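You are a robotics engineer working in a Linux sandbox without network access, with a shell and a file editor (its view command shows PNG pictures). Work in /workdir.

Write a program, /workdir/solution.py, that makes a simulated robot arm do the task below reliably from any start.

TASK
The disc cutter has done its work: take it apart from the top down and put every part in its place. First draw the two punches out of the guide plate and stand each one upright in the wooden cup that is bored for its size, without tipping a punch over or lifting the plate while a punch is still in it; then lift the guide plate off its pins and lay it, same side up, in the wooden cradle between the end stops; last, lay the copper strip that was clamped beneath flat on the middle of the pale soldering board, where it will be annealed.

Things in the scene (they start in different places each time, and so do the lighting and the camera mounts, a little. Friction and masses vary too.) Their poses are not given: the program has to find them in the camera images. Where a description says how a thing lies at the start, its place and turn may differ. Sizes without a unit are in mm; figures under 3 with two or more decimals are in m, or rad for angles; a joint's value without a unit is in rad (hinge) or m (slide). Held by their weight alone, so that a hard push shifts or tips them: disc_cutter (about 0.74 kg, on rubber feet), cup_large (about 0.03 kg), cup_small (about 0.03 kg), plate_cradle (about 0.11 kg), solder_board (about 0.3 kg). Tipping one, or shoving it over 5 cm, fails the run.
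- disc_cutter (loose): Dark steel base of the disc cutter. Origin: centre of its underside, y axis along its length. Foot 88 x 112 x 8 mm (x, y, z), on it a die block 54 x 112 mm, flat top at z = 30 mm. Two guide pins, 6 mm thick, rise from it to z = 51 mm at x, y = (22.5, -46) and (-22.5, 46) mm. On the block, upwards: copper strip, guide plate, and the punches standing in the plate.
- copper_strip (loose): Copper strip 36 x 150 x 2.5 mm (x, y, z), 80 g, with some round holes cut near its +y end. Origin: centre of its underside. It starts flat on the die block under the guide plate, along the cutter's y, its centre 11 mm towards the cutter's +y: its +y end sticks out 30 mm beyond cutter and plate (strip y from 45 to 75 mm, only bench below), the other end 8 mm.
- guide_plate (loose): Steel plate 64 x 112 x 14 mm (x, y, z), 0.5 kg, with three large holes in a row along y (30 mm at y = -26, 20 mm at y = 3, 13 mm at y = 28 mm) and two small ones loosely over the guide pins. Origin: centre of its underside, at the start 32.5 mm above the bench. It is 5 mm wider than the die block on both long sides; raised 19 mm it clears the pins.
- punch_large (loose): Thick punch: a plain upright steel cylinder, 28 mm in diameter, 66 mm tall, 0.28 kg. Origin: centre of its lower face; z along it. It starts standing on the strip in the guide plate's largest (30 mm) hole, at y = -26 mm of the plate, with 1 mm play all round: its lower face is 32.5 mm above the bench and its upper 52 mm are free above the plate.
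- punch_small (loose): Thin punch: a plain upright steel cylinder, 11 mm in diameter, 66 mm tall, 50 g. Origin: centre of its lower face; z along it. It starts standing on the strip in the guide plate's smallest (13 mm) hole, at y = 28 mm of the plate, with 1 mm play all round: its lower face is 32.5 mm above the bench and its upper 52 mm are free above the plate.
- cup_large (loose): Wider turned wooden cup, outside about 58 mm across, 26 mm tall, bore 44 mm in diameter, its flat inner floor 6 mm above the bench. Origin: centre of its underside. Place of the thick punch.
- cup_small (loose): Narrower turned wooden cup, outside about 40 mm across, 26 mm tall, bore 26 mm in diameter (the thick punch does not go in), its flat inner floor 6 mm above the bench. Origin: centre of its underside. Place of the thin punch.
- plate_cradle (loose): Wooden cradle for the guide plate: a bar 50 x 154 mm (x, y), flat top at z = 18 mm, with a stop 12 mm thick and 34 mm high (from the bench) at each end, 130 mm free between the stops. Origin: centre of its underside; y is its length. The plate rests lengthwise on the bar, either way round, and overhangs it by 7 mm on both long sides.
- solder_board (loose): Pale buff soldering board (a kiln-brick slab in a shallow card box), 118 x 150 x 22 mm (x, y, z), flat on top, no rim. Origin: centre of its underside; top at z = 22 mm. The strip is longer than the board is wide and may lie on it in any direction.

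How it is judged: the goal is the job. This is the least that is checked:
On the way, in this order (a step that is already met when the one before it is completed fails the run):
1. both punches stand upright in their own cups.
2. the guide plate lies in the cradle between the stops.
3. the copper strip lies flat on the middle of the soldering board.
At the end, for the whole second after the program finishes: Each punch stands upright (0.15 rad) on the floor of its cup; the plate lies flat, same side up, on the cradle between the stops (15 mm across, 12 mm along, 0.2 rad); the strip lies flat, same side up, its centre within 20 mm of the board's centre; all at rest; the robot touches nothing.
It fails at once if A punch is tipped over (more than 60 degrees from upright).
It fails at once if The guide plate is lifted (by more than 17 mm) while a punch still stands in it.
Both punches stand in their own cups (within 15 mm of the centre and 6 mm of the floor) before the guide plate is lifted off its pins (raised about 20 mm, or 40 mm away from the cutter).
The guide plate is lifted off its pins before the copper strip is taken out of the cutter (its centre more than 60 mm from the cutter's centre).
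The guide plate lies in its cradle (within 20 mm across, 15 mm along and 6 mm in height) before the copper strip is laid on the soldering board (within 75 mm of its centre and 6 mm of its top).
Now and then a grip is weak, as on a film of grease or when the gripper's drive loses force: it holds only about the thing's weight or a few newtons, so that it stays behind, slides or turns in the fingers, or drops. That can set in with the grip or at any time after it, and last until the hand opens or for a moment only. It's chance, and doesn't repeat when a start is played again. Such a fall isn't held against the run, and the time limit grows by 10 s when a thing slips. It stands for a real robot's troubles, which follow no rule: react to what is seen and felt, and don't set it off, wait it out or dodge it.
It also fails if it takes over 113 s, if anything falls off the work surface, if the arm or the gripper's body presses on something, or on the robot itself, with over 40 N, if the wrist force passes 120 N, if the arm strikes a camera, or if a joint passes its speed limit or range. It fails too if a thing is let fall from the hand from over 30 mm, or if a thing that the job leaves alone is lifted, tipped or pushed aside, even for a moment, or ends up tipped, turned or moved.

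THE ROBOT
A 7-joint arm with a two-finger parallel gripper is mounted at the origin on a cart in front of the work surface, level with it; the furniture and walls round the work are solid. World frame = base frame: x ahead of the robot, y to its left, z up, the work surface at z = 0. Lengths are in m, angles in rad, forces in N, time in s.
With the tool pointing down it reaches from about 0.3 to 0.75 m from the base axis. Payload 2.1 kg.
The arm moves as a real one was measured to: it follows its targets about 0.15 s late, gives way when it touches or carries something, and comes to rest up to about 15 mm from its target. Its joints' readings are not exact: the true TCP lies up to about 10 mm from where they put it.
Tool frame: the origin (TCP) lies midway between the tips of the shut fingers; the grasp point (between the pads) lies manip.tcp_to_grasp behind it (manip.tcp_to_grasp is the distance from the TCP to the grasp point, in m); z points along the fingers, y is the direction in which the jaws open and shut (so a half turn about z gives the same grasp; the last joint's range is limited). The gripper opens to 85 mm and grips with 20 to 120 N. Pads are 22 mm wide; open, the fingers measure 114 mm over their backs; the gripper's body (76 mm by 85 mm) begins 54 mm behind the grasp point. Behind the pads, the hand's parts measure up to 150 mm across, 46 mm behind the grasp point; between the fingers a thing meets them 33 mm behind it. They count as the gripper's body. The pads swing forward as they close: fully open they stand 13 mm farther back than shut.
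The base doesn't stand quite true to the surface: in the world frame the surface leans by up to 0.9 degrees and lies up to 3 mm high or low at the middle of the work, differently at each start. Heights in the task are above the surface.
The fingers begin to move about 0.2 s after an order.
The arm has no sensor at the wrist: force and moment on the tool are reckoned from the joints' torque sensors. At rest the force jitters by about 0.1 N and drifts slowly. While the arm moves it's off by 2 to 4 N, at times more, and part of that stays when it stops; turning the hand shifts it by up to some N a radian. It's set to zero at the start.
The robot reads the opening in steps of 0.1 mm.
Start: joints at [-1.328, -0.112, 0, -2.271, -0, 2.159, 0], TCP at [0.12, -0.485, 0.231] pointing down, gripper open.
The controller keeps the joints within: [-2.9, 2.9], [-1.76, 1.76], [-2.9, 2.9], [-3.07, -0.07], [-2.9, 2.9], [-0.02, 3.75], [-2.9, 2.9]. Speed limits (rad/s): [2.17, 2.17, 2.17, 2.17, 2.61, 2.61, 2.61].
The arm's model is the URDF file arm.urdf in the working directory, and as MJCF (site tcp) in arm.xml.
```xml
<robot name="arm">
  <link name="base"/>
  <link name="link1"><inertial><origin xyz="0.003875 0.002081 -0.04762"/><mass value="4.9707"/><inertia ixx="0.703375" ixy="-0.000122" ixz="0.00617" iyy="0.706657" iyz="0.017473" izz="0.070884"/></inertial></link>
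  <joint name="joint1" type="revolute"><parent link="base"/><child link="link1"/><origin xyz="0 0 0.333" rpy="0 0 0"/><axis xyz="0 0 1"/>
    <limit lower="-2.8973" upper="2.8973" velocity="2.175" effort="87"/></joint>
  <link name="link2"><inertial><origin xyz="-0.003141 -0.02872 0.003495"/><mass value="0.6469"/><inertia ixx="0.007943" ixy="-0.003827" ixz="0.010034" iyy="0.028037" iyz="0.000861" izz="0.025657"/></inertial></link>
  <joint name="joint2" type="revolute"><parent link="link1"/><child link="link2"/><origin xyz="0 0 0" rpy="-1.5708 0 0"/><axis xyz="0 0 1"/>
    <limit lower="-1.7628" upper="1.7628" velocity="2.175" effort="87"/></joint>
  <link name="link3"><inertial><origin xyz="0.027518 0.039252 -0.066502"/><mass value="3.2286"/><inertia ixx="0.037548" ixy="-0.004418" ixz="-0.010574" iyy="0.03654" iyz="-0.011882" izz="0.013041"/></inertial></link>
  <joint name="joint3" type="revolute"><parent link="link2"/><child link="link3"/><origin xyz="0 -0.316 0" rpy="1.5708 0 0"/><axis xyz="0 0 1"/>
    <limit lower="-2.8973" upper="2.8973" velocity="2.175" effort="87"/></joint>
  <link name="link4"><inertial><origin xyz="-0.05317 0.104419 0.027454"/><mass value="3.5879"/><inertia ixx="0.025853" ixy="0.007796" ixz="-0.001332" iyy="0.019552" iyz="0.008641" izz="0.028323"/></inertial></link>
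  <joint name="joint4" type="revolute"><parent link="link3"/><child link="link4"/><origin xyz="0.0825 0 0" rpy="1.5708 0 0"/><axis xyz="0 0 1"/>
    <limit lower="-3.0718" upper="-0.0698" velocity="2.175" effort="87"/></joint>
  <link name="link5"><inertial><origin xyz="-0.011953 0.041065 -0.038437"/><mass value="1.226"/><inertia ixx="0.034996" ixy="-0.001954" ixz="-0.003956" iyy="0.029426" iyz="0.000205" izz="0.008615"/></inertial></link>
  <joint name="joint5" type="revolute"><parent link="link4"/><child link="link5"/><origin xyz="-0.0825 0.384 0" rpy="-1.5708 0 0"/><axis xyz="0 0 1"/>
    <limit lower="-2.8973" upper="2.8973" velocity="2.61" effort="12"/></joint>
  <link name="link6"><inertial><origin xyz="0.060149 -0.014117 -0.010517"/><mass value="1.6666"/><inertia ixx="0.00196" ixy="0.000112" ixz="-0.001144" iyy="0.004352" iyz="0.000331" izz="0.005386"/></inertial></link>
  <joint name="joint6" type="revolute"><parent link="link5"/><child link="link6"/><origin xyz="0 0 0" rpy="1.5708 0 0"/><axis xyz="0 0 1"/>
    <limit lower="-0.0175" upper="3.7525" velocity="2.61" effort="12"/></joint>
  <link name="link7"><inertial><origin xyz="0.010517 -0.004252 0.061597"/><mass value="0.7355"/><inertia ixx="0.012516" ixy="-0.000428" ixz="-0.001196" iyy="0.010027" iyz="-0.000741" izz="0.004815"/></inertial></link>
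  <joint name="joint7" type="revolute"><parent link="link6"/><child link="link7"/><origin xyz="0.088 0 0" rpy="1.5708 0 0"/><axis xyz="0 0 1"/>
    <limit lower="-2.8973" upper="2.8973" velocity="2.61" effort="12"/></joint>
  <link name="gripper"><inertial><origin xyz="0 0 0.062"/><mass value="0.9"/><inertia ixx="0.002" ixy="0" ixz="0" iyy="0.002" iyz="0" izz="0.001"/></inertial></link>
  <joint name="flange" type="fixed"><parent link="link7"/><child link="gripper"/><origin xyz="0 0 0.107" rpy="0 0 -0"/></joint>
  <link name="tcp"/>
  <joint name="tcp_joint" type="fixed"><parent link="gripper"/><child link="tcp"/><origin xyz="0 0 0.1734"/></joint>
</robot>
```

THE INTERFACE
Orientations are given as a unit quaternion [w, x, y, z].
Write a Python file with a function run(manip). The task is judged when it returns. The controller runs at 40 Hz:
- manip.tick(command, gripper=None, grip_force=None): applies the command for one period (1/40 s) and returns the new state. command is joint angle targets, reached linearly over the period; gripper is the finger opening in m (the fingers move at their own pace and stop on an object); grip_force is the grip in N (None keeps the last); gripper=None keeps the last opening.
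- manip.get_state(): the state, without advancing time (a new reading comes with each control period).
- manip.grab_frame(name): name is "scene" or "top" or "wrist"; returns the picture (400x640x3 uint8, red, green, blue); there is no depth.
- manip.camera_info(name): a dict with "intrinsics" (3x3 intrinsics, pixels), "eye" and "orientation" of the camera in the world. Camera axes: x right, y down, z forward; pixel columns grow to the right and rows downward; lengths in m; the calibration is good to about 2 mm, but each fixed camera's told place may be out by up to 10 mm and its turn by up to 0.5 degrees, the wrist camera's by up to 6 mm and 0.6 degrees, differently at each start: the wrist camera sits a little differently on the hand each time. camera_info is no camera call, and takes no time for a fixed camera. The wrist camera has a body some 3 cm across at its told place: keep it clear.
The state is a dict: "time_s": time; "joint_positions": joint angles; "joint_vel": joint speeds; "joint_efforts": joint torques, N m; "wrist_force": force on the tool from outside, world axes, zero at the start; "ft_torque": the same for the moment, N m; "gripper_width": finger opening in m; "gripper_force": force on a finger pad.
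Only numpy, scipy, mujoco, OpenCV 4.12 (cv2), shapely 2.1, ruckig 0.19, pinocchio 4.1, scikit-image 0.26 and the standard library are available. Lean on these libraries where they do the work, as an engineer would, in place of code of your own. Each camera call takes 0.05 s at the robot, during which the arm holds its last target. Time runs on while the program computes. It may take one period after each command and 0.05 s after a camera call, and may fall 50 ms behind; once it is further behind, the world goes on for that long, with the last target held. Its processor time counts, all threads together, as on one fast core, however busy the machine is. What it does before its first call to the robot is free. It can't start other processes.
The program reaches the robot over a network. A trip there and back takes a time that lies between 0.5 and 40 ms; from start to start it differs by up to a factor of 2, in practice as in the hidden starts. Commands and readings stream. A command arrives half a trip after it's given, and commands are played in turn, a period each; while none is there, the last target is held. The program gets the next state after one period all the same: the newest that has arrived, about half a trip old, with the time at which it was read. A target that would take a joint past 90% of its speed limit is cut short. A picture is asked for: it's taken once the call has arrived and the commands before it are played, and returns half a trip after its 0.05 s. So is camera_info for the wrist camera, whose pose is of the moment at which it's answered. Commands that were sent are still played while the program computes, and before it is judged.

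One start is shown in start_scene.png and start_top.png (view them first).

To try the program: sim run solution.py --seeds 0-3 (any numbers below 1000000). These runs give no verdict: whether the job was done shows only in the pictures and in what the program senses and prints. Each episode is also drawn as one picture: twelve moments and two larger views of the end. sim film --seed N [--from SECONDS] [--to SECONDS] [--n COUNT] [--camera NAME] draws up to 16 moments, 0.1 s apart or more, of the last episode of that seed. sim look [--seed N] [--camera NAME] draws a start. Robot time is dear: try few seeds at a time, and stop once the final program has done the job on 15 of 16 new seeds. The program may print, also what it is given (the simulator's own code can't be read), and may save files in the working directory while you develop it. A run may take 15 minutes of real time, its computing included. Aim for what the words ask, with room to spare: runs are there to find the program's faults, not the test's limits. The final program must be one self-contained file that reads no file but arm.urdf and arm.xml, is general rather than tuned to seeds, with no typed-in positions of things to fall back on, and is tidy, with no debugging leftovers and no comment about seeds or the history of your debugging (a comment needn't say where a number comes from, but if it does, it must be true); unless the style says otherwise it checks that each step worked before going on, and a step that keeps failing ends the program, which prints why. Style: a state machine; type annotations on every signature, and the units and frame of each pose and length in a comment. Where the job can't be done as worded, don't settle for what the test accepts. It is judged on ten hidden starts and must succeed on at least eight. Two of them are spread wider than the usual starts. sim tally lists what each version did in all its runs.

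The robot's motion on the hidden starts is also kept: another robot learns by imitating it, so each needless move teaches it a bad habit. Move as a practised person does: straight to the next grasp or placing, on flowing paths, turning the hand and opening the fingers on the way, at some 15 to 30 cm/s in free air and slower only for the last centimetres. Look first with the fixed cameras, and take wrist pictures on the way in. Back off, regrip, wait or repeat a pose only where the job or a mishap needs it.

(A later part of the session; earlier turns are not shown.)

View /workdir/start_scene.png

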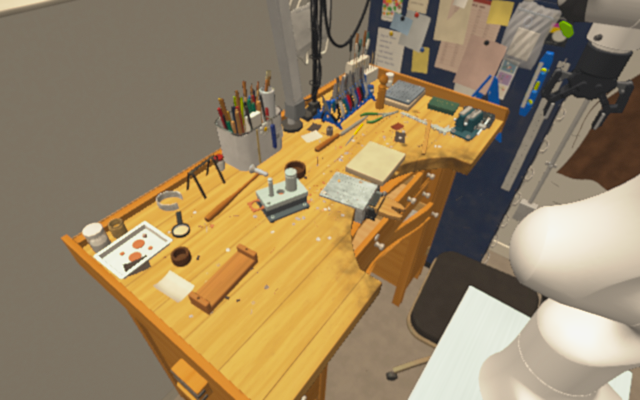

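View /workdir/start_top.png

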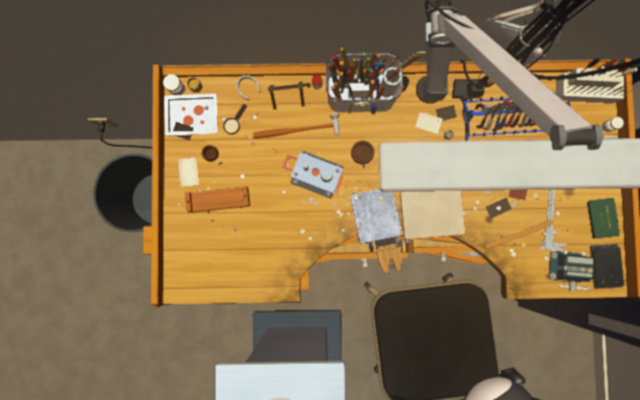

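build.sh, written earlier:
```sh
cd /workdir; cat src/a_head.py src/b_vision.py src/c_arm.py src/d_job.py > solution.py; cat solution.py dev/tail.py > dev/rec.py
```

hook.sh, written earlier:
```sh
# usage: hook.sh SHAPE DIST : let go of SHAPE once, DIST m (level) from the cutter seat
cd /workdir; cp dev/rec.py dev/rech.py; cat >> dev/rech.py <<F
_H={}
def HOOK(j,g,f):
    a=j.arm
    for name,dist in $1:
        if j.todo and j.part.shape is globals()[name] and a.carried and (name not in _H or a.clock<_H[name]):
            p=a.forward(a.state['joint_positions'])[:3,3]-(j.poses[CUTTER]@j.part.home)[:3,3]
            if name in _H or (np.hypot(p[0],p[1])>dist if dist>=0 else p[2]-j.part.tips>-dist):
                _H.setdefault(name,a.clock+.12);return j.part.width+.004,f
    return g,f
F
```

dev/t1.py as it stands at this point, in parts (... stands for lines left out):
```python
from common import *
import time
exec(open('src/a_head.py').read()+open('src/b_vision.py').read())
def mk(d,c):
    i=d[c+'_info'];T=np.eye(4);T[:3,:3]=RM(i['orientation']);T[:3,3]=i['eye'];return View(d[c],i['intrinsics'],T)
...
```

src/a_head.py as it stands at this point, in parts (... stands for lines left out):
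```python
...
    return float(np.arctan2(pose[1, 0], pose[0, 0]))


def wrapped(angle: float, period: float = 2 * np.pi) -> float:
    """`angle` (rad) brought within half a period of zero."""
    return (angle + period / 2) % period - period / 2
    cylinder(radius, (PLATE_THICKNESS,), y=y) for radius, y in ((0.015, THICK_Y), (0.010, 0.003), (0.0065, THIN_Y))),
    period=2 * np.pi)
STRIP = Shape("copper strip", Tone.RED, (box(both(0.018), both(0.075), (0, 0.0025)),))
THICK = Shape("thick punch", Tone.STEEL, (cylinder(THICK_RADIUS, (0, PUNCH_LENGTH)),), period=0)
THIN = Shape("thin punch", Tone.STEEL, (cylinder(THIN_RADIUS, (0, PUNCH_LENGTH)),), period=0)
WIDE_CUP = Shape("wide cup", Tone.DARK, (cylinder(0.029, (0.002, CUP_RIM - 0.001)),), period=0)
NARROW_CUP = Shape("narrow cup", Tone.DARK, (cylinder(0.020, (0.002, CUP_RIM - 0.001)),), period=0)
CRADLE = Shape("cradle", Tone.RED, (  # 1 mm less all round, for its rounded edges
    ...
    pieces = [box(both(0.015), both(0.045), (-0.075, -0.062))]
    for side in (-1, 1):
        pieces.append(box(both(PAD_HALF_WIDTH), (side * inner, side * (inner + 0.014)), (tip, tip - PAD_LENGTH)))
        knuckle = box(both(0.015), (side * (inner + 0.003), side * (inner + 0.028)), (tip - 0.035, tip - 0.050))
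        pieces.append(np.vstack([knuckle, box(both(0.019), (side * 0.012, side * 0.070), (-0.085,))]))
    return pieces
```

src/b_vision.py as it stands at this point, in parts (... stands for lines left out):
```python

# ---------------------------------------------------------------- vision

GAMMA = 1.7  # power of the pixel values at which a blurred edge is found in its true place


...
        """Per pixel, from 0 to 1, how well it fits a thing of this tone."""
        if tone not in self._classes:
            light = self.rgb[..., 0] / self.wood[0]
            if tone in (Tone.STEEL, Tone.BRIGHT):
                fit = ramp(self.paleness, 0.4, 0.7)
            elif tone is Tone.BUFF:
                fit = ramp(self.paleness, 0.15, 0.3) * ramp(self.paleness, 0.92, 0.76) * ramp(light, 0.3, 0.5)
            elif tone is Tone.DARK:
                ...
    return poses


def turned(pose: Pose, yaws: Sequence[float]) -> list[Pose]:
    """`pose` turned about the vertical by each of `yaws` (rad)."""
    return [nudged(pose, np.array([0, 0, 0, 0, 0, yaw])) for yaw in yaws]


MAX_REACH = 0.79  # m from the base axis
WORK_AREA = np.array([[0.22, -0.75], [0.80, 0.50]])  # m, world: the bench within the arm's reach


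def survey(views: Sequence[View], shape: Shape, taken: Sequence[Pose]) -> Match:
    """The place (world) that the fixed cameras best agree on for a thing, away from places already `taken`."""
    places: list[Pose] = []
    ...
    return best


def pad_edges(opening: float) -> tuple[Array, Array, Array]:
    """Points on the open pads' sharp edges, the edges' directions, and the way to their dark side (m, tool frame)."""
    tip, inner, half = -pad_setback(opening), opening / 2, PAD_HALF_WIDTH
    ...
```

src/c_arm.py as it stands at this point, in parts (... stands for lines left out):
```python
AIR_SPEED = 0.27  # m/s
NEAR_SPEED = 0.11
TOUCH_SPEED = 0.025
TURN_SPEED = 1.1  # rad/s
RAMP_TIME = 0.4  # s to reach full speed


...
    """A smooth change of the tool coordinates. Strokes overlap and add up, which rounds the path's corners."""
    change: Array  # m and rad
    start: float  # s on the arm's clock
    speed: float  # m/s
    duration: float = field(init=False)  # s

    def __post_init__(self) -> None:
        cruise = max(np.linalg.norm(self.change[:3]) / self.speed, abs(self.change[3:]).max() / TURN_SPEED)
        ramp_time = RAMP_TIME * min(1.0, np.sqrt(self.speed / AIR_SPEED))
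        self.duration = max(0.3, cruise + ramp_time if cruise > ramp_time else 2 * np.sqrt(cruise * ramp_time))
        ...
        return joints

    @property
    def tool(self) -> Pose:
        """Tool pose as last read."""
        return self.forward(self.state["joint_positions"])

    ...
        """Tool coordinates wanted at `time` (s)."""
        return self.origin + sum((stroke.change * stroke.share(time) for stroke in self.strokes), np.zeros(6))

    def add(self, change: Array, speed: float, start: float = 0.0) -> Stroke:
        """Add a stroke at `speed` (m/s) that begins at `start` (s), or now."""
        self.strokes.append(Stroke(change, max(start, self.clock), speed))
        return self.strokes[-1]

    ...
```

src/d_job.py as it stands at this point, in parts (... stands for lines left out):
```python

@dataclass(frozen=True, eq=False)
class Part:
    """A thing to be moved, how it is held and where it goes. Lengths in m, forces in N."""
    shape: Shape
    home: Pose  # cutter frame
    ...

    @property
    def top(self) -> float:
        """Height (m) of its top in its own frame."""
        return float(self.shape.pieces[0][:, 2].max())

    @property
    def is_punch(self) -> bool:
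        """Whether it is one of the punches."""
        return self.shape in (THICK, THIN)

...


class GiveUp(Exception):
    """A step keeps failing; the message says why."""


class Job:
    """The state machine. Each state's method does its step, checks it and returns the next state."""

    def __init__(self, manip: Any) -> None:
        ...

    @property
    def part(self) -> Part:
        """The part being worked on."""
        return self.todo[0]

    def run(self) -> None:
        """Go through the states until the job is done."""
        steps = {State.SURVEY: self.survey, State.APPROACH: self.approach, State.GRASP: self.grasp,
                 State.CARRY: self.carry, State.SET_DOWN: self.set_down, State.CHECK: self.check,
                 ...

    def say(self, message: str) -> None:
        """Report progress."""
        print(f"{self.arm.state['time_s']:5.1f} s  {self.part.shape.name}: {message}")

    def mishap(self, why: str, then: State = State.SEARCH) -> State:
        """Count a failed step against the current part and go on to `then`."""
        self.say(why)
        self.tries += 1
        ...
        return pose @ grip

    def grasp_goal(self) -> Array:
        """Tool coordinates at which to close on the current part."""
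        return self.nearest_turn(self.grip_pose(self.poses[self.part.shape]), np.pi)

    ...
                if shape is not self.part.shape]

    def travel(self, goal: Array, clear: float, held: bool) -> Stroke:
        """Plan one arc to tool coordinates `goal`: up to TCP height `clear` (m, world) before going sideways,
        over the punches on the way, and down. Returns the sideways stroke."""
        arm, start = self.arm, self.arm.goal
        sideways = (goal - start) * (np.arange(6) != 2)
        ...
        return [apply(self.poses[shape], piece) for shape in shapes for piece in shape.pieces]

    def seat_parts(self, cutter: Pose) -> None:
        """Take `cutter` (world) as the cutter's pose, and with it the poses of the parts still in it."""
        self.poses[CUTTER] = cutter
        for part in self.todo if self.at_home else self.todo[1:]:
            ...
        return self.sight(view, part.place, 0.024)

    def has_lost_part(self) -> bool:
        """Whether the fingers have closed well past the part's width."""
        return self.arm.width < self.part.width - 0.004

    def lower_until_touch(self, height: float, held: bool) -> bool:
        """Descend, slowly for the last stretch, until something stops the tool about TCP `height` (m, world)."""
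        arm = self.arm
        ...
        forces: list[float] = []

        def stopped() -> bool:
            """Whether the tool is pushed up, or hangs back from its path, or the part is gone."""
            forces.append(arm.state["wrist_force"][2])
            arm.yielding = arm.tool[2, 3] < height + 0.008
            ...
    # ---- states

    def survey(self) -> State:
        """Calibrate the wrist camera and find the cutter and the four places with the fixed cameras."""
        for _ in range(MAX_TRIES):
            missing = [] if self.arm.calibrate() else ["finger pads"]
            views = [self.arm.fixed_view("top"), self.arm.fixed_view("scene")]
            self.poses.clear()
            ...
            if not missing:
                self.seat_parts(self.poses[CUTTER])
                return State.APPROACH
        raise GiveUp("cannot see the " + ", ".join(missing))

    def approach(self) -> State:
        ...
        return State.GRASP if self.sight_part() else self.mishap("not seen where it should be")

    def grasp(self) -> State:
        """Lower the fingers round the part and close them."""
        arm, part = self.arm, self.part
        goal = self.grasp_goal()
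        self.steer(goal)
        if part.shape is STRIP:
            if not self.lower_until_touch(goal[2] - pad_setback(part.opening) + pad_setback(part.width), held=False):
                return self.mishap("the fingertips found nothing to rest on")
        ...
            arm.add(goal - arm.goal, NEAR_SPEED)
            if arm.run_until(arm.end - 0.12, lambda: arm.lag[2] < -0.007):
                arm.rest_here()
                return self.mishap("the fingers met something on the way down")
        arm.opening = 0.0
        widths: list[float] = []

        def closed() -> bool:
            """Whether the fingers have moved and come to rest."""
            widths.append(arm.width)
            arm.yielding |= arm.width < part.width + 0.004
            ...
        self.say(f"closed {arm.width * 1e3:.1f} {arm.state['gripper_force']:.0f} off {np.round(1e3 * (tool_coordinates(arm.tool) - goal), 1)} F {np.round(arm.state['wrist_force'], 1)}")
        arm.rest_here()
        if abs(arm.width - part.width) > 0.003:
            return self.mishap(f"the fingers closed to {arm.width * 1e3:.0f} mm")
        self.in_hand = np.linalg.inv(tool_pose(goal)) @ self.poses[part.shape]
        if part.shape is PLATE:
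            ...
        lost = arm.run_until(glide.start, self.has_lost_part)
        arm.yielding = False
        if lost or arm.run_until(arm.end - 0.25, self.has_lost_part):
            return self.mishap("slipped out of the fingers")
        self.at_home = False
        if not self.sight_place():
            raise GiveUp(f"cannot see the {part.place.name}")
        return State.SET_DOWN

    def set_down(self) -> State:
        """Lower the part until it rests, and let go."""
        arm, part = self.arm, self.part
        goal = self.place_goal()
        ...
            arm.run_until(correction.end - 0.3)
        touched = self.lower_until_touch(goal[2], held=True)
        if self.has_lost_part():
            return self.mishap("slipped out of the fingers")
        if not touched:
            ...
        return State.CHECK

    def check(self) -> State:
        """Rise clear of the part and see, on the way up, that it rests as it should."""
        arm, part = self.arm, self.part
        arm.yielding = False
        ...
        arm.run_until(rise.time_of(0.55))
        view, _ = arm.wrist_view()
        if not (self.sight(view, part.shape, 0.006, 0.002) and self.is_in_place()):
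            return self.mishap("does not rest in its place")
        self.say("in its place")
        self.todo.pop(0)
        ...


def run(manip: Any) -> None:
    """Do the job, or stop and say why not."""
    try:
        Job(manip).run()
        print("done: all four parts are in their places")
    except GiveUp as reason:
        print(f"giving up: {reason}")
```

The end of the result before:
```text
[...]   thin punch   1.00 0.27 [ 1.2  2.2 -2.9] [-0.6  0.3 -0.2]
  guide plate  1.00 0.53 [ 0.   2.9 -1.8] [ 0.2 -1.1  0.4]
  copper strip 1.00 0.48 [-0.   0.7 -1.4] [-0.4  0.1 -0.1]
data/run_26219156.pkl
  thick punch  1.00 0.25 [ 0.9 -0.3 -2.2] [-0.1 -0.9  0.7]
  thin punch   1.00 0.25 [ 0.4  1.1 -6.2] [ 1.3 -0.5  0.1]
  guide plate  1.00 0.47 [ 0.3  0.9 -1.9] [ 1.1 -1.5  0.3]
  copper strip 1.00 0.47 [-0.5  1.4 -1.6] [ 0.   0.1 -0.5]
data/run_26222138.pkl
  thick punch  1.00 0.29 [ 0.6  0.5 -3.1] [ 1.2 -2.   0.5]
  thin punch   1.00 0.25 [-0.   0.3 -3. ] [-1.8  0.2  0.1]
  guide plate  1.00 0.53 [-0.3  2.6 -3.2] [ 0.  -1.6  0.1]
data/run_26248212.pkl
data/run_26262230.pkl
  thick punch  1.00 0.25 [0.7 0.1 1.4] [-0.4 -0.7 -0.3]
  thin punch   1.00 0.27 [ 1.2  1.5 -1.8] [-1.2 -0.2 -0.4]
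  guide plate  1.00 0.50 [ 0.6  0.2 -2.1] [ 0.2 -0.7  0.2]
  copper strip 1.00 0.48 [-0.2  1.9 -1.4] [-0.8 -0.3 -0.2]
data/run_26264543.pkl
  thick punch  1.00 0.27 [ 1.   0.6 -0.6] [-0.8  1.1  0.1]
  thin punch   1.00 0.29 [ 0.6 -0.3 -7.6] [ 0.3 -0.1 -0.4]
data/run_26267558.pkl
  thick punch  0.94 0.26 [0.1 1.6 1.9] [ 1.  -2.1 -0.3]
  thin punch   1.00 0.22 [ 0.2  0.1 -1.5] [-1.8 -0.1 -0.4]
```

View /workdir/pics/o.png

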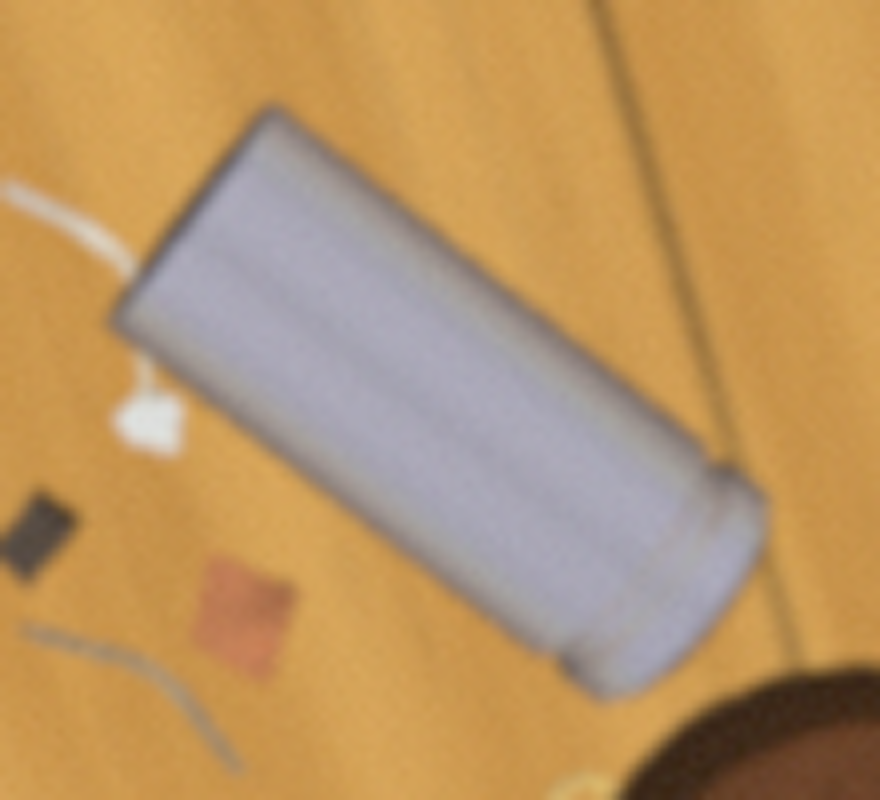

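```bash
cd /workdir; python - <<'E'
s=open('src/a_head.py').read()
s=s.replace('''def wrapped(''','''def tilt_of(pose: Pose) -> float:
    """Angle (rad) between the pose's z axis and the parent's."""
    return float(np.arccos(np.clip(pose[2, 2], -1, 1)))


def tipped(angle: float) -> Pose:
    """A turn by `angle` (rad) about x."""
    return nudged(np.eye(4), np.array([0, 0, 0, angle, 0, 0]))


def levelled(pose: Pose) -> Pose:
    """`pose` without its tilt."""
    return make_pose(pose[:3, 3], yaw_of(pose))


def turned(pose: Pose, yaws: Sequence[float]) -> list[Pose]:
    """`pose` turned about the vertical by each of `yaws` (rad)."""
    return [nudged(pose, np.array([0, 0, 0, 0, 0, yaw])) for yaw in yaws]


def wrapped(''',1)
s=s.replace("both(0.015), (side * (inner + 0.003)","both(0.015), (side * (inner + 0.005)").replace("(side * 0.012, side * 0.070)","(side * 0.014, side * 0.070)")
s=s.replace('''THICK = Shape("thick''','''THICK = Shape("thick''').replace('''WIDE_CUP = Shape(''','''PUNCHES = (THICK, THIN)
WIDE_CUP = Shape(''')
open('src/a_head.py','w').write(s)

s=open('src/b_vision.py').read()
a=s.index('def turned(');b=s.index('MAX_REACH =');c=s.index('def survey(')
consts=s[b:c].rstrip()+'\n';s=s[:a]+s[c:]
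s=s.replace("GAMMA = 1.7",consts+"GAMMA = 1.7")
s=s.replace('''            if tone in (Tone.STEEL, Tone.BRIGHT):
                fit = ramp(self.paleness, 0.4, 0.7)
''','''            if tone is Tone.STEEL:
                fit = ramp(self.paleness, 0.4, 0.85)
            elif tone is Tone.BRIGHT:
                fit = self.likeness(Tone.STEEL) * ramp(self.rgb[..., 2] / self.wood[2], 1.1, 1.6)
''')
s=s.replace('''def pad_edges(''','''
def best_fit(view: View, shape: Shape, starts: Sequence[Match], height: float, level: float = 0.02) -> Match:
    """The best of the fits, free to tilt, from the most promising `starts`; uncertainties (m) as for `refine`."""
    fits = []
    for start in sorted(starts, key=lambda match: -match.score)[:4]:
        pose = refine(view, shape, start.pose, height, 0.15, level).pose
        fits.append(refine(view, shape, pose, height, 0.15, level))
    return max(fits, key=lambda match: match.score * min(1.0, match.seen + 0.5))


def right_way_up(view: View, shape: Shape, pose: Pose) -> Pose:
    """The pose (world) of a toppled punch, turned end for end if the groove near its top is at the other end."""
    radius = shape.pieces[0][:, 0].max()
    eye = apply(np.linalg.inv(pose), view.camera[:3, 3])
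    around = np.arctan2(eye[1], eye[0]) + np.linspace(-1.3, 1.3, 9)
    along = np.linspace(0.003, 0.013, 14)
    roughness = []
    for heights in (along, PUNCH_LENGTH - along):
        lines = np.array([[(radius * np.cos(a), radius * np.sin(a), z) for z in heights] for a in around])
        colours = sample(view.rgb, view.project(apply(pose, lines)))
        roughness.append(np.abs(colours[:, :-4] - 2 * colours[:, 2:-2] + colours[:, 4:]).mean())
    return pose if roughness[1] >= roughness[0] else pose @ make_pose((0, 0, PUNCH_LENGTH)) @ tipped(np.pi)


def find_loose(view: View, shape: Shape, spot: Array, place: Pose) -> Match:
    """Find a dropped part near `spot` (m, world, at bench height); `place` is its pose (world) when put away."""
    area = spot[:2] + np.array([[-0.2, -0.2], [0.2, 0.2]])
    guesses: list[list[Pose]] = [[place]]
    for level in spot[2] + np.array([0, BOARD_TOP]):
        if shape in PUNCHES:
            lay = make_pose((0, PUNCH_LENGTH / 2, shape.pieces[0][:, 0].max())) @ tipped(np.pi / 2)
            lying = Shape(shape.name, shape.tone, (apply(lay, shape.pieces[0]),))
            for pose in candidates(view, lying, area, level, 5):
                guesses.append([at @ lay for at in turned(pose, (-0.08, 0, 0.08))])
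                ray = (pose @ lay)[:3] @ (0, 0, PUNCH_LENGTH / 2, 1) - view.camera[:3, 3]
                middle = view.camera[:3, 3] + ray * (level + PUNCH_LENGTH / 2 - view.camera[2, 3]) / ray[2]
                guesses.append([make_pose(middle - (0, 0, PUNCH_LENGTH / 2))])
        else:
            ends = np.arange(0, shape.period - 0.1, np.pi)
            guesses += [turned(pose, end + np.array([-0.08, 0, 0.08]))
                        for pose in candidates(view, shape, area, level, 2) for end in ends]
    if shape in PUNCHES:
        guesses += [[at @ make_pose((0, 0.005, 0.003)) @ tipped(lean) for lean in (0.3, 0.5)]
                    for at in turned(place, np.arange(0, 2 * np.pi, np.pi / 6))]
    starts = [search(view, shape, poses, 0.009) for poses in guesses]
    match = best_fit(view, shape, [start for start in starts if start.seen > 0.5] or starts, 0.015)
    if shape in PUNCHES and tilt_of(match.pose) > 1.0:
        match.pose = right_way_up(view, shape, match.pose)
    return match


def pad_edges(''')
open('src/b_vision.py','w').write(s)

s=open('src/c_arm.py').read()
s=s.replace('''    speed: float  # m/s
''','''    speed: float  # m/s
    least: float = 0.0  # s that it must take at full speed, for the joints' sake
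''').replace("cruise = max(np.linalg.norm(self.change[:3]) / self.speed, abs(self.change[3:]).max() / TURN_SPEED)","cruise = max(np.linalg.norm(self.change[:3]) / self.speed, abs(self.change[3:]).max() / TURN_SPEED, self.least)")
s=s.replace('''start: float = 0.0) -> Stroke:
        """Add a stroke at `speed` (m/s) that begins at `start` (s), or now."""
        self.strokes.append(Stroke(change, max(start, self.clock), speed))''','''start: float = 0.0, least: float = 0.0) -> Stroke:
        """Add a stroke at `speed` (m/s) that begins at `start` (s), or now."""
        self.strokes.append(Stroke(change, max(start, self.clock), speed, least))''')
s=s.replace('''    @property
    def tool(self)''','''    def joint_time(self, goal: Array) -> float:
        """Time (s) that the joints need from the pending strokes' end to tool coordinates `goal`; inf if too far."""
        path = np.linspace(self.goal, goal, 13)
        joints = [self.inverse(tool_pose(path[0]), self.joints, 10)]
        for coordinates in path[1:]:
            pose = tool_pose(coordinates)
            joints.append(self.inverse(pose, joints[-1], 3))
            if abs(self.forward(joints[-1]) - pose).max() > 0.004:
                return np.inf
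        return float(abs(np.diff(joints, axis=0)).max() * (len(path) - 1) / JOINT_SPEED)

    @property
    def tool(self)''').replace("TURN_SPEED = 1.1  # rad/s","TURN_SPEED = 1.1  # rad/s\nJOINT_SPEED = 1.3")
open('src/c_arm.py','w').write(s)
E
cat > src/d_job.py <<'E'

# ---------------------------------------------------------------- the job

@dataclass(frozen=True, eq=False)
class Part:
    """A thing to be moved, how it is held and where it goes. Lengths in m, forces in N."""
    shape: Shape
    home: Pose  # cutter frame
    width: float  # between the pads
    weight: float
    force: float  # of the grip
    opening: float  # of the fingers on the way in
    tips: float  # height of the fingertips in the part's frame while it is held
    lift: float  # straight up before it may move sideways
    place: Shape
    seat: float  # height at which it rests, frame of its place

    @property
    def top(self) -> float:
        """Height (m) of its top in its own frame."""
        return float(self.shape.pieces[0][:, 2].max())

    @property
    def is_punch(self) -> bool:
        """Whether it is one of the punches."""
        return self.shape in PUNCHES

    @property
    def body(self) -> Array:
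        """Corners (m, own frame) of its solid."""
        return PLATE_BODY if self.shape is PLATE else self.shape.pieces[0]


# The strip is pinched across its middle with the fingertips resting on the die block, so that it
# hangs level and fingers and strip meet the board together.
PARTS = (
    Part(THICK, make_pose((0, THICK_Y, PLATE_SEAT)), width=0.028, weight=2.7, force=60, opening=0.054, tips=0.027,
         lift=0.044, place=WIDE_CUP, seat=CUP_FLOOR),
    Part(THIN, make_pose((0, THIN_Y, PLATE_SEAT)), width=0.011, weight=0.5, force=40, opening=0.036, tips=0.027,
         lift=0.044, place=NARROW_CUP, seat=CUP_FLOOR),
    Part(PLATE, make_pose((0, 0, PLATE_SEAT)), width=0.064, weight=4.9, force=65, opening=FULL_OPENING, tips=-0.006,
         lift=0.031, place=CRADLE, seat=CRADLE_BAR),
    Part(STRIP, make_pose((0, STRIP_Y, DIE_TOP)), width=0.036, weight=0.8, force=30, opening=0.044, tips=0.0,
         lift=0.029, place=BOARD, seat=BOARD_TOP),
)
GRIP = np.array([[0, -1, 0, 0], [-1, 0, 0, 0], [0, 0, -1, 0], [0, 0, 0, 1.0]])  # tool in a part's frame: jaws across it
HOVER = 0.055  # m above the bench at which a carried part is clear of cups, cradle and board
VANTAGE = 0.16  # m, TCP height above the bench when looking for a dropped part
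PICK_UP_LEAN = 0.7  # rad by which the hand leans to take a toppled punch; it leans the other way to stand it up
MAX_FORCE = 120.0  # N
MAX_MISHAPS = 5  # per part


class State(Enum):
    """The steps. Each part goes from APPROACH to CHECK; REGRIP and SEARCH are for mishaps."""
    SURVEY = auto()
    APPROACH = auto()
    GRASP = auto()
    CARRY = auto()
    AIM = auto()
    SET_DOWN = auto()
    CHECK = auto()
    REGRIP = auto()
    SEARCH = auto()
    DONE = auto()


class GiveUp(Exception):
    """A step keeps failing; the message says why."""


class Job:
    """The state machine. Each state's method does its step, checks it and returns the next state."""

    def __init__(self, manip: Any) -> None:
        self.arm = Arm(manip)
        self.poses: dict[Shape, Pose] = {}  # world, as best known
        self.todo = list(PARTS)
        self.anchored = False  # whether the wrist camera has corrected the fixed cameras' estimates
        self.at_home = True  # whether the current part is still seated in the cutter
        self.in_hand = np.eye(4)  # the held part in the tool frame
        self.gripped_at = np.zeros(6)  # tool coordinates at which the fingers closed
        self.mishaps = 0

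    @property
    def part(self) -> Part:
        """The part being worked on."""
        return self.todo[0]

    @property
    def bench(self) -> float:
        """Height (m, world) of the bench at the cutter."""
        return float(self.poses[CUTTER][2, 3])

    def run(self) -> None:
        """Go through the states until the job is done."""
        steps = {State.SURVEY: self.survey, State.APPROACH: self.approach, State.GRASP: self.grasp,
                 State.CARRY: self.carry, State.AIM: self.aim, State.SET_DOWN: self.set_down,
                 State.CHECK: self.check, State.REGRIP: self.regrip, State.SEARCH: self.search}
        state = State.SURVEY
        while state is not State.DONE:
            state = steps[state]()

    def say(self, message: str) -> None:
        """Report on the current part."""
        print(f"{self.arm.state['time_s']:5.1f} s  {self.part.shape.name}: {message}")

    def mishap(self, why: str, then: State) -> State:
        """Count a failed step against the current part and go on to `then`."""
        self.say(why)
        self.mishaps += 1
        if self.mishaps > MAX_MISHAPS:
            raise GiveUp(f"{self.part.shape.name}: {why} (mishap number {self.mishaps} with this part)")
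        return then

    # ---- planning

    def clear_height(self, at: Array, held: bool) -> float:
        """Lowest TCP height (m, world) at which the hand, at tool coordinates `at`, passes over cutter and punches."""
        half = max(self.arm.opening, self.part.opening) / 2 + 0.015
        bodies = [box(both(0.012), both(half), (0, -0.06)), box(both(0.04), both(0.075), (-0.065, -0.12)),
                  cylinder(0.02, (-0.025, 0.025)) + self.arm.mount[:3, 3]]
        if held:
            bodies.append(apply(self.in_hand, self.part.body))
        obstacles = [apply(self.poses[CUTTER], box(both(0.032), both(0.056), (PIN_TOP - 0.004,)))]
        obstacles += [apply(self.poses[shape], shape.pieces[0]) for shape in PUNCHES if shape is not self.part.shape]
        footprints = [shapely.convex_hull(shapely.multipoints(corners[:, :2])) for corners in obstacles]
        tool, height = tool_pose(at), -np.inf
        for corners in (apply(tool, body) for body in bodies):
            gaps = shapely.distance(shapely.convex_hull(shapely.multipoints(corners[:, :2])), footprints)
            for obstacle, gap in zip(obstacles, gaps):
                if gap < 0.014:
                    height = max(height, obstacle[:, 2].max() + 0.012 + at[2] - corners[:, 2].min())
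        return height

    def easiest(self, tools: Sequence[Pose], held: bool) -> Array:
        """Of tool poses (world) that serve equally, the coordinates of a reachable one with room round it,
        little turning, and the hand leaning away from the tall things at the back of the bench."""
        def effort(at: Array) -> float:
            """Turning needed (rad), plus a penalty for leaning away from the robot."""
            return abs(at[3] - self.arm.goal[3]) + 4 * max(0.0, 0.4 * tilt_of(tool_pose(at) @ GRIP) - tool_pose(at)[0, 2])

        fallback = None
        for at in sorted(map(tool_coordinates, tools), key=effort):
            if self.arm.joint_time(at) < 6:
                if len(tools) <= 2 or self.clear_height(at, held) <= at[2]:
                    return at
                fallback = at if fallback is None else fallback
        if fallback is None:
            raise GiveUp(f"{self.part.shape.name}: out of the arm's reach")
        return fallback

    def is_toppled(self) -> bool:
        """Whether the current part is a punch that leans more than the hand can."""
        return self.part.is_punch and tilt_of(self.poses[self.part.shape]) > PICK_UP_LEAN

    def grasp_goal(self) -> Array:
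        """Tool coordinates at which to close on the current part."""
        part, pose = self.part, self.poses[self.part.shape]
        tips = part.tips if self.at_home or part.shape is not PLATE else 0.002
        grip = make_pose((0, 0, tips - pad_setback(part.width))) @ GRIP
        turns: Sequence[float] = (0, np.pi)
        if part.is_punch and tilt_of(pose) > 0.01:
            heading = np.arctan2(pose[0, 2], -pose[1, 2])
            if self.is_toppled():  # a corner of each pad reaches down to the bench beside it
                position = apply(pose, np.array([0, 0, 0.036]))
                position[2] += PAD_HALF_WIDTH * np.sin(PICK_UP_LEAN) - part.width / 2
                tool = make_pose(position, heading) @ tipped(PICK_UP_LEAN) @ GRIP
                if self.arm.joint_time(tool_coordinates(tool)) < 6:  # this way round the camera will see the cup
                    return tool_coordinates(tool)
                return self.easiest([tool @ make_pose((0, 0, 0), np.pi)], held=False)
            pose = make_pose(pose[:3, 3], heading) @ tipped(tilt_of(pose))
        elif part.is_punch and not self.at_home:
            turns = np.arange(0, 2 * np.pi, np.pi / 8)
        return self.easiest([pose @ make_pose((0, 0, 0), turn) @ grip for turn in turns], held=False)

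    def hover_goal(self) -> Array:
        """Tool coordinates a little back along the fingers from the grasp, for the last look."""
        goal = self.grasp_goal()
        goal[:3] -= tool_pose(goal)[:3, 2] * (0.06 if self.part.is_punch else 0.035 + self.part.top - self.part.tips)
        return goal

    def put_away_pose(self) -> Pose:
        """The current part's pose (world) in its place."""
        return self.poses[self.part.place] @ make_pose((0, 0, self.part.seat))

    def place_goal(self, free: bool) -> Array:
        """Tool coordinates at which the held part rests in its place; if `free`, a punch may be turned to suit."""
        pose, turns = self.put_away_pose(), np.array([0, np.pi])
        if self.part.is_punch:
            pose = make_pose(pose[:3, 3], self.arm.goal[3] - yaw_of(np.linalg.inv(self.in_hand)))
            turns = np.arange(0, 2 * np.pi, np.pi / 8) if free else np.zeros(1)
        return self.easiest([at @ np.linalg.inv(self.in_hand) for at in turned(pose, turns)], held=True)

    def travel(self, goal: Array, clear: float, held: bool) -> Stroke:
        """Plan one arc to tool coordinates `goal`: up to TCP height `clear` (m, world) before going sideways,
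        over what stands in the way, and down. Returns the sideways stroke."""
        arm, start = self.arm, self.arm.goal
        sideways = (goal - start) * (np.arange(6) != 2)
        least = min(arm.joint_time(goal), 6.0)
        shares = np.linspace(0, 1, 17)
        needed = np.array([max(self.clear_height(start + share * sideways, held), min(clear, goal[2]))
                           for share in shares])
        needed[0] = max(needed[0], clear)
        cruise = max(needed[:-1].max() + 0.008, start[2], goal[2])

        arm.add(upward(cruise - start[2]), NEAR_SPEED if held else AIR_SPEED)
        times = np.linspace(arm.clock, arm.end, 30)
        heights = np.maximum.accumulate([arm.planned(time)[2] for time in times])
        glide = arm.add(sideways, AIR_SPEED, least=least)
        passing = np.array([glide.time_of(share) for share in shares]) - glide.start
        glide.start = max(glide.start, *(np.interp(height, heights, times) - time
                                         for height, time in zip(needed, passing)))

        drop = cruise - goal[2]
        sink = arm.add(upward(-drop), np.clip(drop / (0.5 * glide.duration), 0.04, AIR_SPEED))
        passed = [glide.start + time - (sink.time_of((cruise - height) / drop) - sink.start)
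                  for height, time in zip(needed, passing) if height > goal[2] and drop > 0]
        sink.start = max(glide.start, glide.end + 0.15 - sink.duration, *passed)
        return glide

    # ---- seeing

    def sight_cutter(self, view: View) -> bool:
        """Correct the poses of the cutter and the parts in it from the guide plate, if that is seated on it.
        The first such look also corrects the places by what the fixed cameras were out."""
        cutter, seat = self.poses[CUTTER], make_pose((0, 0, PLATE_SEAT))
        if not self.anchored:
            cutter = search(view, CUTTER, turned(cutter, (-0.08, 0, 0.08)), 0.027).pose
        view.hide([apply(cutter @ part.home, part.body) for part in self.todo if part.is_punch])
        match = refine(view, PLATE, cutter @ seat, 0.02, 0.01)
        if not self.anchored or match.score < 0.85:
            match = refine(view, PLATE, match.pose, 0.02, 0.01)
        found = levelled(match.pose) @ np.linalg.inv(seat)
        shift = (found - self.poses[CUTTER])[:3, 3]
        if match.score < 0.6 or match.seen < 0.2 or (self.anchored and abs(shift[2]) > 0.008):
            return False
        if not self.anchored:
            for part in PARTS:
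                self.poses[part.place] = nudged(self.poses[part.place], np.r_[shift * (0.7, 0.7, 1), 0, 0, 0])
        self.anchored = True
        self.seat_parts(found)
        return True

    def seat_parts(self, cutter: Pose) -> None:
        """Take `cutter` (world) as the cutter's pose, and with it the poses of the parts still in it."""
        self.poses[CUTTER] = cutter
        self.poses.update({part.shape: cutter @ part.home for part in self.todo})

    def hole_is_empty(self, view: View) -> bool:
        """Whether the copper shows through the current punch's hole."""
        mouth = apply(self.poses[self.part.shape], cylinder(0.3 * self.part.width, (PLATE_THICKNESS,)))
        return sample(view.likeness(Tone.RED), view.project(mouth)[None]).mean() > 0.25

    def sight(self, view: View, shape: Shape, reach: float, height: float, tilt: float = 0.005) -> bool:
        """Correct the pose of a thing within `reach` (m) of where it is thought to be; `height` (m) and `tilt`
        (rad) are the uncertainties of those."""
        rough = search(view, shape, turned(self.poses[shape], (0, -0.07, 0.07) if shape.period else (0,)), reach)
        match = refine(view, shape, rough.pose, height, tilt)
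        if match.score < 0.85:
            match = refine(view, shape, match.pose, height, tilt)
        if rough.score < 0.2 or match.score < 0.55 or match.seen < 0.12:
            return False
        self.note(shape, match.pose)
        return True

    def note(self, shape: Shape, pose: Pose) -> None:
        """Keep a measured pose (world); a tilt too small to tell from the measuring error is dropped."""
        self.poses[shape] = levelled(pose) if tilt_of(pose) < (0.1 if shape in PUNCHES else 0.05) else pose

    def sight_part(self) -> bool:
        """Take a wrist picture and correct the current part's pose; return whether it is where it was thought."""
        view, _ = self.arm.wrist_view()
        if not self.at_home:
            return self.sight(view, self.part.shape, 0.012, 0.003, 0.03)
        if self.part.shape is STRIP:
            return self.sight(view, STRIP, 0.009, 0.0005)
        return self.sight_cutter(view) and not (self.part.is_punch and self.hole_is_empty(view))

    def sight_held(self, view: View, tool: Pose) -> None:
        """Correct how far the held part has slid and swung between the pads; `tool` is the tool's pose."""
        part = self.part
        match = refine(view, part.shape, tool @ self.in_hand, 0.01, 0.1, 0.003)
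        if match.score < 0.85:
            pivot = make_pose((0, 0, -0.015 if part.is_punch else -0.008)) @ GRIP
            slides = np.arange(-0.008, 0.034 if part.is_punch else 0.014, 0.005)
            starts = [search(view, part.shape, [
                tool @ pivot @ tipped(swing) @ np.linalg.inv(pivot) @ self.in_hand @ make_pose((0, 0, -slide))
                for slide in slides], 0.0) for swing in np.arange(-0.6, 0.61, 0.15)]
            match = max(match, best_fit(view, part.shape, starts, 0.01, 0.003), key=lambda fit: fit.score)
        if match.score < 0.7:
            return
        measured = np.linalg.inv(tool) @ match.pose
        before, after = (np.arctan2(pose[0, 2], -pose[2, 2]) for pose in (self.in_hand, measured))
        swing = wrapped(before - after)
        self.in_hand = nudged(self.in_hand, np.array([0, 0, 0, 0, swing if abs(swing) > 0.07 else 0.0, 0]))
        self.in_hand[(0, 2), 3] = measured[(0, 2), 3]

    def is_put_away(self) -> bool:
        """Whether the current part was last seen resting where it belongs."""
        offset = np.linalg.inv(self.put_away_pose()) @ self.poses[self.part.shape]
        askew = self.part.shape is PLATE and (abs(wrapped(yaw_of(offset), np.pi)) > 0.12 or abs(offset[0, 3]) > 0.009)
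        return np.linalg.norm(offset[:2, 3]) < 0.012 and abs(offset[2, 3]) < 0.012 and tilt_of(offset) < 0.05 and not askew

    # ---- feeling

    def has_lost_part(self) -> bool:
        """Whether the fingers have closed well past the part's width."""
        return self.arm.width < self.part.width - 0.004

    def grip_is_weak(self) -> bool:
        """Whether the pads press with far less than was asked."""
        return self.arm.state["gripper_force"] < 0.4 * self.part.force

    def keep_hold(self) -> bool:
        """Tighten a weak grip; return whether the part is lost."""
        if self.grip_is_weak():
            self.arm.grip_force = MAX_FORCE
        return self.has_lost_part()

    def lower_until_touch(self, goal: Array, held: bool) -> float:
        """Go towards tool coordinates `goal`, slowly and straight down for the last stretch, until something stops
        the tool. Returns how far (m) above `goal` it stopped."""
        arm = self.arm
        near = arm.add(goal + upward(0.010) - arm.goal, NEAR_SPEED)
        arm.add(upward(-0.022), TOUCH_SPEED, near.end - 0.25)
        forces: list[float] = []

        def stopped() -> bool:
            """Whether the tool is pushed up, or hangs back from its path, or the part is gone."""
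            forces.append(arm.state["wrist_force"][2])
            arm.yielding = arm.tool[2, 3] < goal[2] + 0.008
            pushed = forces[-1] - np.median(forces[-20:]) > 2.5 and arm.lag[2] < -0.002
            return pushed or arm.lag[2] < -0.006 or (held and self.keep_hold())

        arm.run_until(arm.end + 0.15, stopped)
        arm.yielding = True
        arm.rest_here(press=0.002)
        return float(arm.tool[2, 3] - goal[2])

    # ---- steps shared by states

    def open_hand(self, opening: float) -> None:
        """Open to `opening` (m) and wait until the pads are off the part."""
        arm = self.arm
        arm.carried, arm.opening = 0.0, opening
        arm.run_until(arm.clock + 1.0, lambda: arm.width > self.part.width + 0.003)
        arm.yielding = False

    def back_off(self, why: str) -> State:
        """Let go of whatever the fingers met and withdraw them for a fresh try."""
        self.open_hand(self.part.opening)
        hover = self.arm.add(self.hover_goal() - self.arm.goal, NEAR_SPEED)
        self.arm.run_until(hover.end - 0.2)
        return self.mishap(why, State.APPROACH)

    def lost(self) -> State:
        """Stop after the part has left the fingers: it is either still in the cutter or has to be looked for."""
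        arm, part = self.arm, self.part
        arm.halt()
        arm.carried, arm.opening, arm.yielding = 0.0, part.opening, False
        if self.at_home:
            return self.mishap("stayed behind", State.APPROACH)
        self.poses[part.shape] = levelled(tool_pose(arm.goal) @ self.in_hand)
        return self.mishap("slipped out of the fingers", State.SEARCH)

    def next_part(self) -> State:
        """Tick the current part off."""
        self.say("in its place")
        self.todo.pop(0)
        self.mishaps, self.at_home = 0, True
        if self.todo:
            return State.APPROACH
        self.arm.run_until(self.arm.end + 0.2)
        return State.DONE

    # ---- states

    def survey(self) -> State:
        """Calibrate the wrist camera and find the cutter and the four places with the fixed cameras."""
        for _ in range(3):
            missing = [] if self.arm.calibrate() else ["finger pads"]
            views = [self.arm.fixed_view("top"), self.arm.fixed_view("scene")]
            self.poses.clear()
            for shape in (CUTTER, BOARD, CRADLE, WIDE_CUP, NARROW_CUP):
                match = locate(views, shape, list(self.poses.values()))
                self.poses[shape] = match.pose
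                if match.score < 0.35:
                    missing.append(shape.name)
            if not missing:
                self.seat_parts(self.poses[CUTTER])
                return State.APPROACH
        raise GiveUp("cannot see the " + ", ".join(missing))

    def approach(self) -> State:
        """Bring the opening hand over the part, looking on the way in."""
        arm, part = self.arm, self.part
        glide = self.travel(self.hover_goal(), arm.goal[2] - 0.008, held=False)
        arm.run_until(glide.start + 0.1)
        arm.opening, arm.grip_force = part.opening, part.force
        if not self.anchored:
            arm.run_until(glide.end - 0.65)
            if self.sight_cutter(arm.wrist_view()[0]):
                arm.add(self.hover_goal() - arm.goal, NEAR_SPEED)
        arm.run_until(arm.end - 0.25)
        if arm.width < part.opening - 0.01:
            arm.run_until(arm.clock + 1.0, lambda: arm.width > part.opening - 0.01)
        return State.GRASP if self.sight_part() else self.mishap("not where it was thought to be", State.SEARCH)

    def grasp(self) -> State:
        """Lower the fingers round the part and close them."""
        arm, part = self.arm, self.part
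        correction = arm.add((self.hover_goal() - arm.goal) * (np.arange(6) != 2), NEAR_SPEED)
        if np.linalg.norm(correction.change[:2]) > 0.005:
            arm.run_until(correction.end - 0.2)
        goal = self.grasp_goal()
        if part.shape is STRIP or self.is_toppled():
            swing = pad_setback(part.opening) - pad_setback(part.width)
            blocked = self.lower_until_touch(goal - upward(swing), held=False) > 0.009
        else:
            arm.add(goal - arm.goal, NEAR_SPEED)
            blocked = arm.run_until(arm.end - 0.12, lambda: arm.lag[2] < -0.007)
        if blocked:
            arm.rest_here()
            return self.back_off("the fingers met something on the way down")

        arm.opening = 0.0
        widths: list[float] = []

        def closed() -> bool:
            """Whether the fingers have moved and come to rest."""
            widths.append(arm.width)
            arm.yielding |= arm.width < part.width + 0.004
            return len(widths) > 12 and widths[-3] - widths[-1] < 0.0003

        arm.run_until(arm.clock + 1.5, closed)
        arm.rest_here()
        if abs(arm.width - part.width) > 0.004:
            return self.back_off(f"the fingers closed to {arm.width * 1e3:.0f} mm")
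        self.in_hand = np.linalg.inv(tool_pose(goal)) @ self.poses[part.shape]
        self.gripped_at = arm.goal
        return State.CARRY

    def carry(self) -> State:
        """Draw the part straight up and take it over its place."""
        arm, part = self.arm, self.part
        arm.carried = part.weight
        goal = self.place_goal(free=True) + upward(HOVER - part.seat)
        clear = self.gripped_at[2] + part.lift
        glide = self.travel(goal, clear if self.at_home else max(clear, goal[2]), held=True)

        def rise() -> float:
            """How far (m) the hand has come up."""
            return arm.tool[2, 3] - self.gripped_at[2]

        if part.shape is not STRIP and arm.run_until(glide.start, lambda: rise() > 0.008 or self.grip_is_weak()):
            if self.grip_is_weak():
                return self.mishap("the grip is weak", State.REGRIP)
        if arm.run_until(glide.start, self.keep_hold):
            return self.lost()
        arm.yielding = False
        if arm.run_until(glide.time_of(min(1.0, 0.02 / (np.linalg.norm(glide.change[:2]) + 1e-6))), self.keep_hold):
            return self.lost()
        self.at_home = False
        return self.lost() if arm.run_until(arm.end - 0.25, self.keep_hold) else State.AIM

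    def regrip(self) -> State:
        """Lower a part that has barely left its seat back onto it and open the hand for a fresh grip."""
        arm = self.arm
        arm.halt()
        arm.carried = 0.0
        arm.add(self.gripped_at - arm.goal, NEAR_SPEED)
        if arm.run_until(arm.end, self.has_lost_part):
            return self.lost()
        self.open_hand(self.part.opening)
        arm.run_until(arm.clock + 0.1)
        return State.GRASP

    def aim(self) -> State:
        """See how the part sits in the hand and exactly where its place is."""
        arm, part = self.arm, self.part
        view, tool = arm.wrist_view()
        self.sight_held(view, tool)
        view.hide([apply(tool @ self.in_hand, part.body)])
        if self.sight(view, part.place, 0.045 if self.mishaps else 0.024, 0.004):
            return State.SET_DOWN
        aside = self.place_goal(free=False) + upward(HOVER - part.seat + 0.03)
        aside[:2] += 0.02 * (self.mishaps % 3 + 1) * tool[:2, 0]
        arm.add(aside - arm.goal, NEAR_SPEED)
        if arm.run_until(arm.end, self.keep_hold):
            return self.lost()
        return self.mishap(f"cannot see the {part.place.name}", State.AIM)

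    def set_down(self) -> State:
        """Lower the part until it rests, and let go."""
        arm, part = self.arm, self.part
        goal = self.place_goal(free=False)
        correction = arm.add((goal - arm.goal) * (np.arange(6) != 2), NEAR_SPEED)
        if correction.duration > 0.35:
            arm.run_until(correction.end - 0.3, self.keep_hold)
        short = self.lower_until_touch(goal, held=True)
        if self.has_lost_part():
            return self.lost()
        if short > 0.011:
            arm.yielding = False
            arm.add(upward(HOVER - part.seat - short), NEAR_SPEED)
            if arm.run_until(arm.end, self.keep_hold):
                return self.lost()
            return self.mishap(f"met the {part.place.name} {short * 1e3:.0f} mm too high", State.AIM)
        self.poses[part.shape] = levelled(arm.tool @ self.in_hand)
        self.open_hand(min(FULL_OPENING, part.width + 0.018))
        return State.CHECK

    def check(self) -> State:
        """Rise clear of the part and see, on the way up, that it rests as it should."""
        arm, part = self.arm, self.part
        rise = arm.add(upward(part.top - part.tips + (0.020 if part.is_punch else 0.045)), 0.16)
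        arm.run_until(rise.time_of(0.55))
        if self.sight(arm.wrist_view()[0], part.shape, 0.006, 0.002, 0.04) and self.is_put_away():
            return self.next_part()
        return self.mishap("does not rest in its place", State.SEARCH)

    def search(self) -> State:
        """Rise and look round where the part was last, until it is found."""
        arm, part = self.arm, self.part
        spot = np.r_[self.poses[part.shape][:2, 3], self.bench]
        for ahead in (0.03, 0.15, -0.11):
            goal = np.r_[spot + (0, 0, VANTAGE), arm.goal[3], 0, 0]
            goal[:2] += ahead * tool_pose(goal)[:2, 0]
            goal[:2] *= np.clip(np.hypot(*goal[:2]), 0.38, 0.67) / np.hypot(*goal[:2])
            glide = self.travel(goal, self.bench + 0.11, held=False)
            arm.run_until(glide.start)
            arm.opening = FULL_OPENING
            arm.run_until(arm.end + 0.2)
            view, _ = arm.wrist_view()
            match = find_loose(view, part.shape, spot, self.put_away_pose())
            if match.score > 0.65 and match.seen > 0.5:
                self.note(part.shape, match.pose)
                self.at_home = False
                return self.next_part() if self.is_put_away() else State.APPROACH
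            if part.shape is not STRIP and self.is_seated(view):
                return State.APPROACH
        raise GiveUp(f"{part.shape.name}: nowhere to be seen")

    def is_seated(self, view: View) -> bool:
        """Whether the picture shows the current part back in the cutter; if so, take it to be there."""
        cutter = self.poses[CUTTER]
        if self.anchored:
            seat = make_pose((0, 0, PLATE_SEAT))
            self.poses[CUTTER] = search(view, PLATE, turned(cutter @ seat, (0, -0.07, 0.07)), 0.02).pose @ np.linalg.inv(seat)
        self.at_home = self.sight_cutter(view) and not (self.part.is_punch and self.hole_is_empty(view))
        if not self.at_home:
            self.poses[CUTTER] = cutter
        return self.at_home


def run(manip: Any) -> None:
    """Do the job, or stop and say why not."""
    try:
        Job(manip).run()
        print("done: all four parts are in their places")
    except GiveUp as reason:
        print(f"giving up: {reason}")
E
sed -i 's/^def survey(views/def locate(views/' src/b_vision.py; sed -i 's/survey(vs/locate(vs/g' dev/t1.py dev/t2.py
cat >> dev/tail.py <<'E'

def _wrap(name,fmt):
    f=getattr(Job,name)
    def g(s,*a,**k):
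        h=s.in_hand.copy();old=dict(s.poses);r=f(s,*a,**k)
        if s.todo: s.say('  . '+name+' '+fmt(s,a,r,h,old))
        return r
    setattr(Job,name,g)
np.set_printoptions(precision=1,suppress=True)
_wrap('lower_until_touch',lambda s,a,r,h,o:'%.1f'%(r*1e3))
_wrap('sight_held',lambda s,a,r,h,o:'%s swing %.0f'%((s.in_hand-h)[:3,3]*1e3,57.3*tilt_of(np.linalg.inv(h)@s.in_hand)))
_wrap('is_put_away',lambda s,a,r,h,o:'%s %s tilt %.0f'%(r,(np.linalg.inv(s.put_away_pose())@s.poses[s.part.shape])[:3,3]*1e3,57.3*tilt_of(s.poses[s.part.shape])))
_wrap('sight',lambda s,a,r,h,o:'%s %s %s %s'%(a[1].name,r,(s.poses[a[1]]-o[a[1]])[:3,3]*1e3,np.round(a[0].rec['fits'][-1][2]*100)))
E
sh dev/build.sh; sh dev/hook.sh "[('THICK',0.06)]"; sim run dev/rech.py --seeds 4;  python dev/show.py - 5
```

View /workdir/pics/o.png

```text
seed 4: ran (8.88 s, 0.53 s of it while the program computed)
  peaks (forces smoothed over 0.04 s; joint_speed as a share of its limit): {'wrist_N': 3.85, 'joint_speed': 0.37}
  printed:
      6.2 s  thick punch: slipped out of the fingers
      7.5 s  thick punch:   . is_put_away False [ 7.7 51.   0.5] tilt 92
    giving up: thick punch: out of the arm's reach
    data/run_26540529.pkl
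seed 4 drawn, picture: /workdir/pics/film_40_4.png
1 run
```

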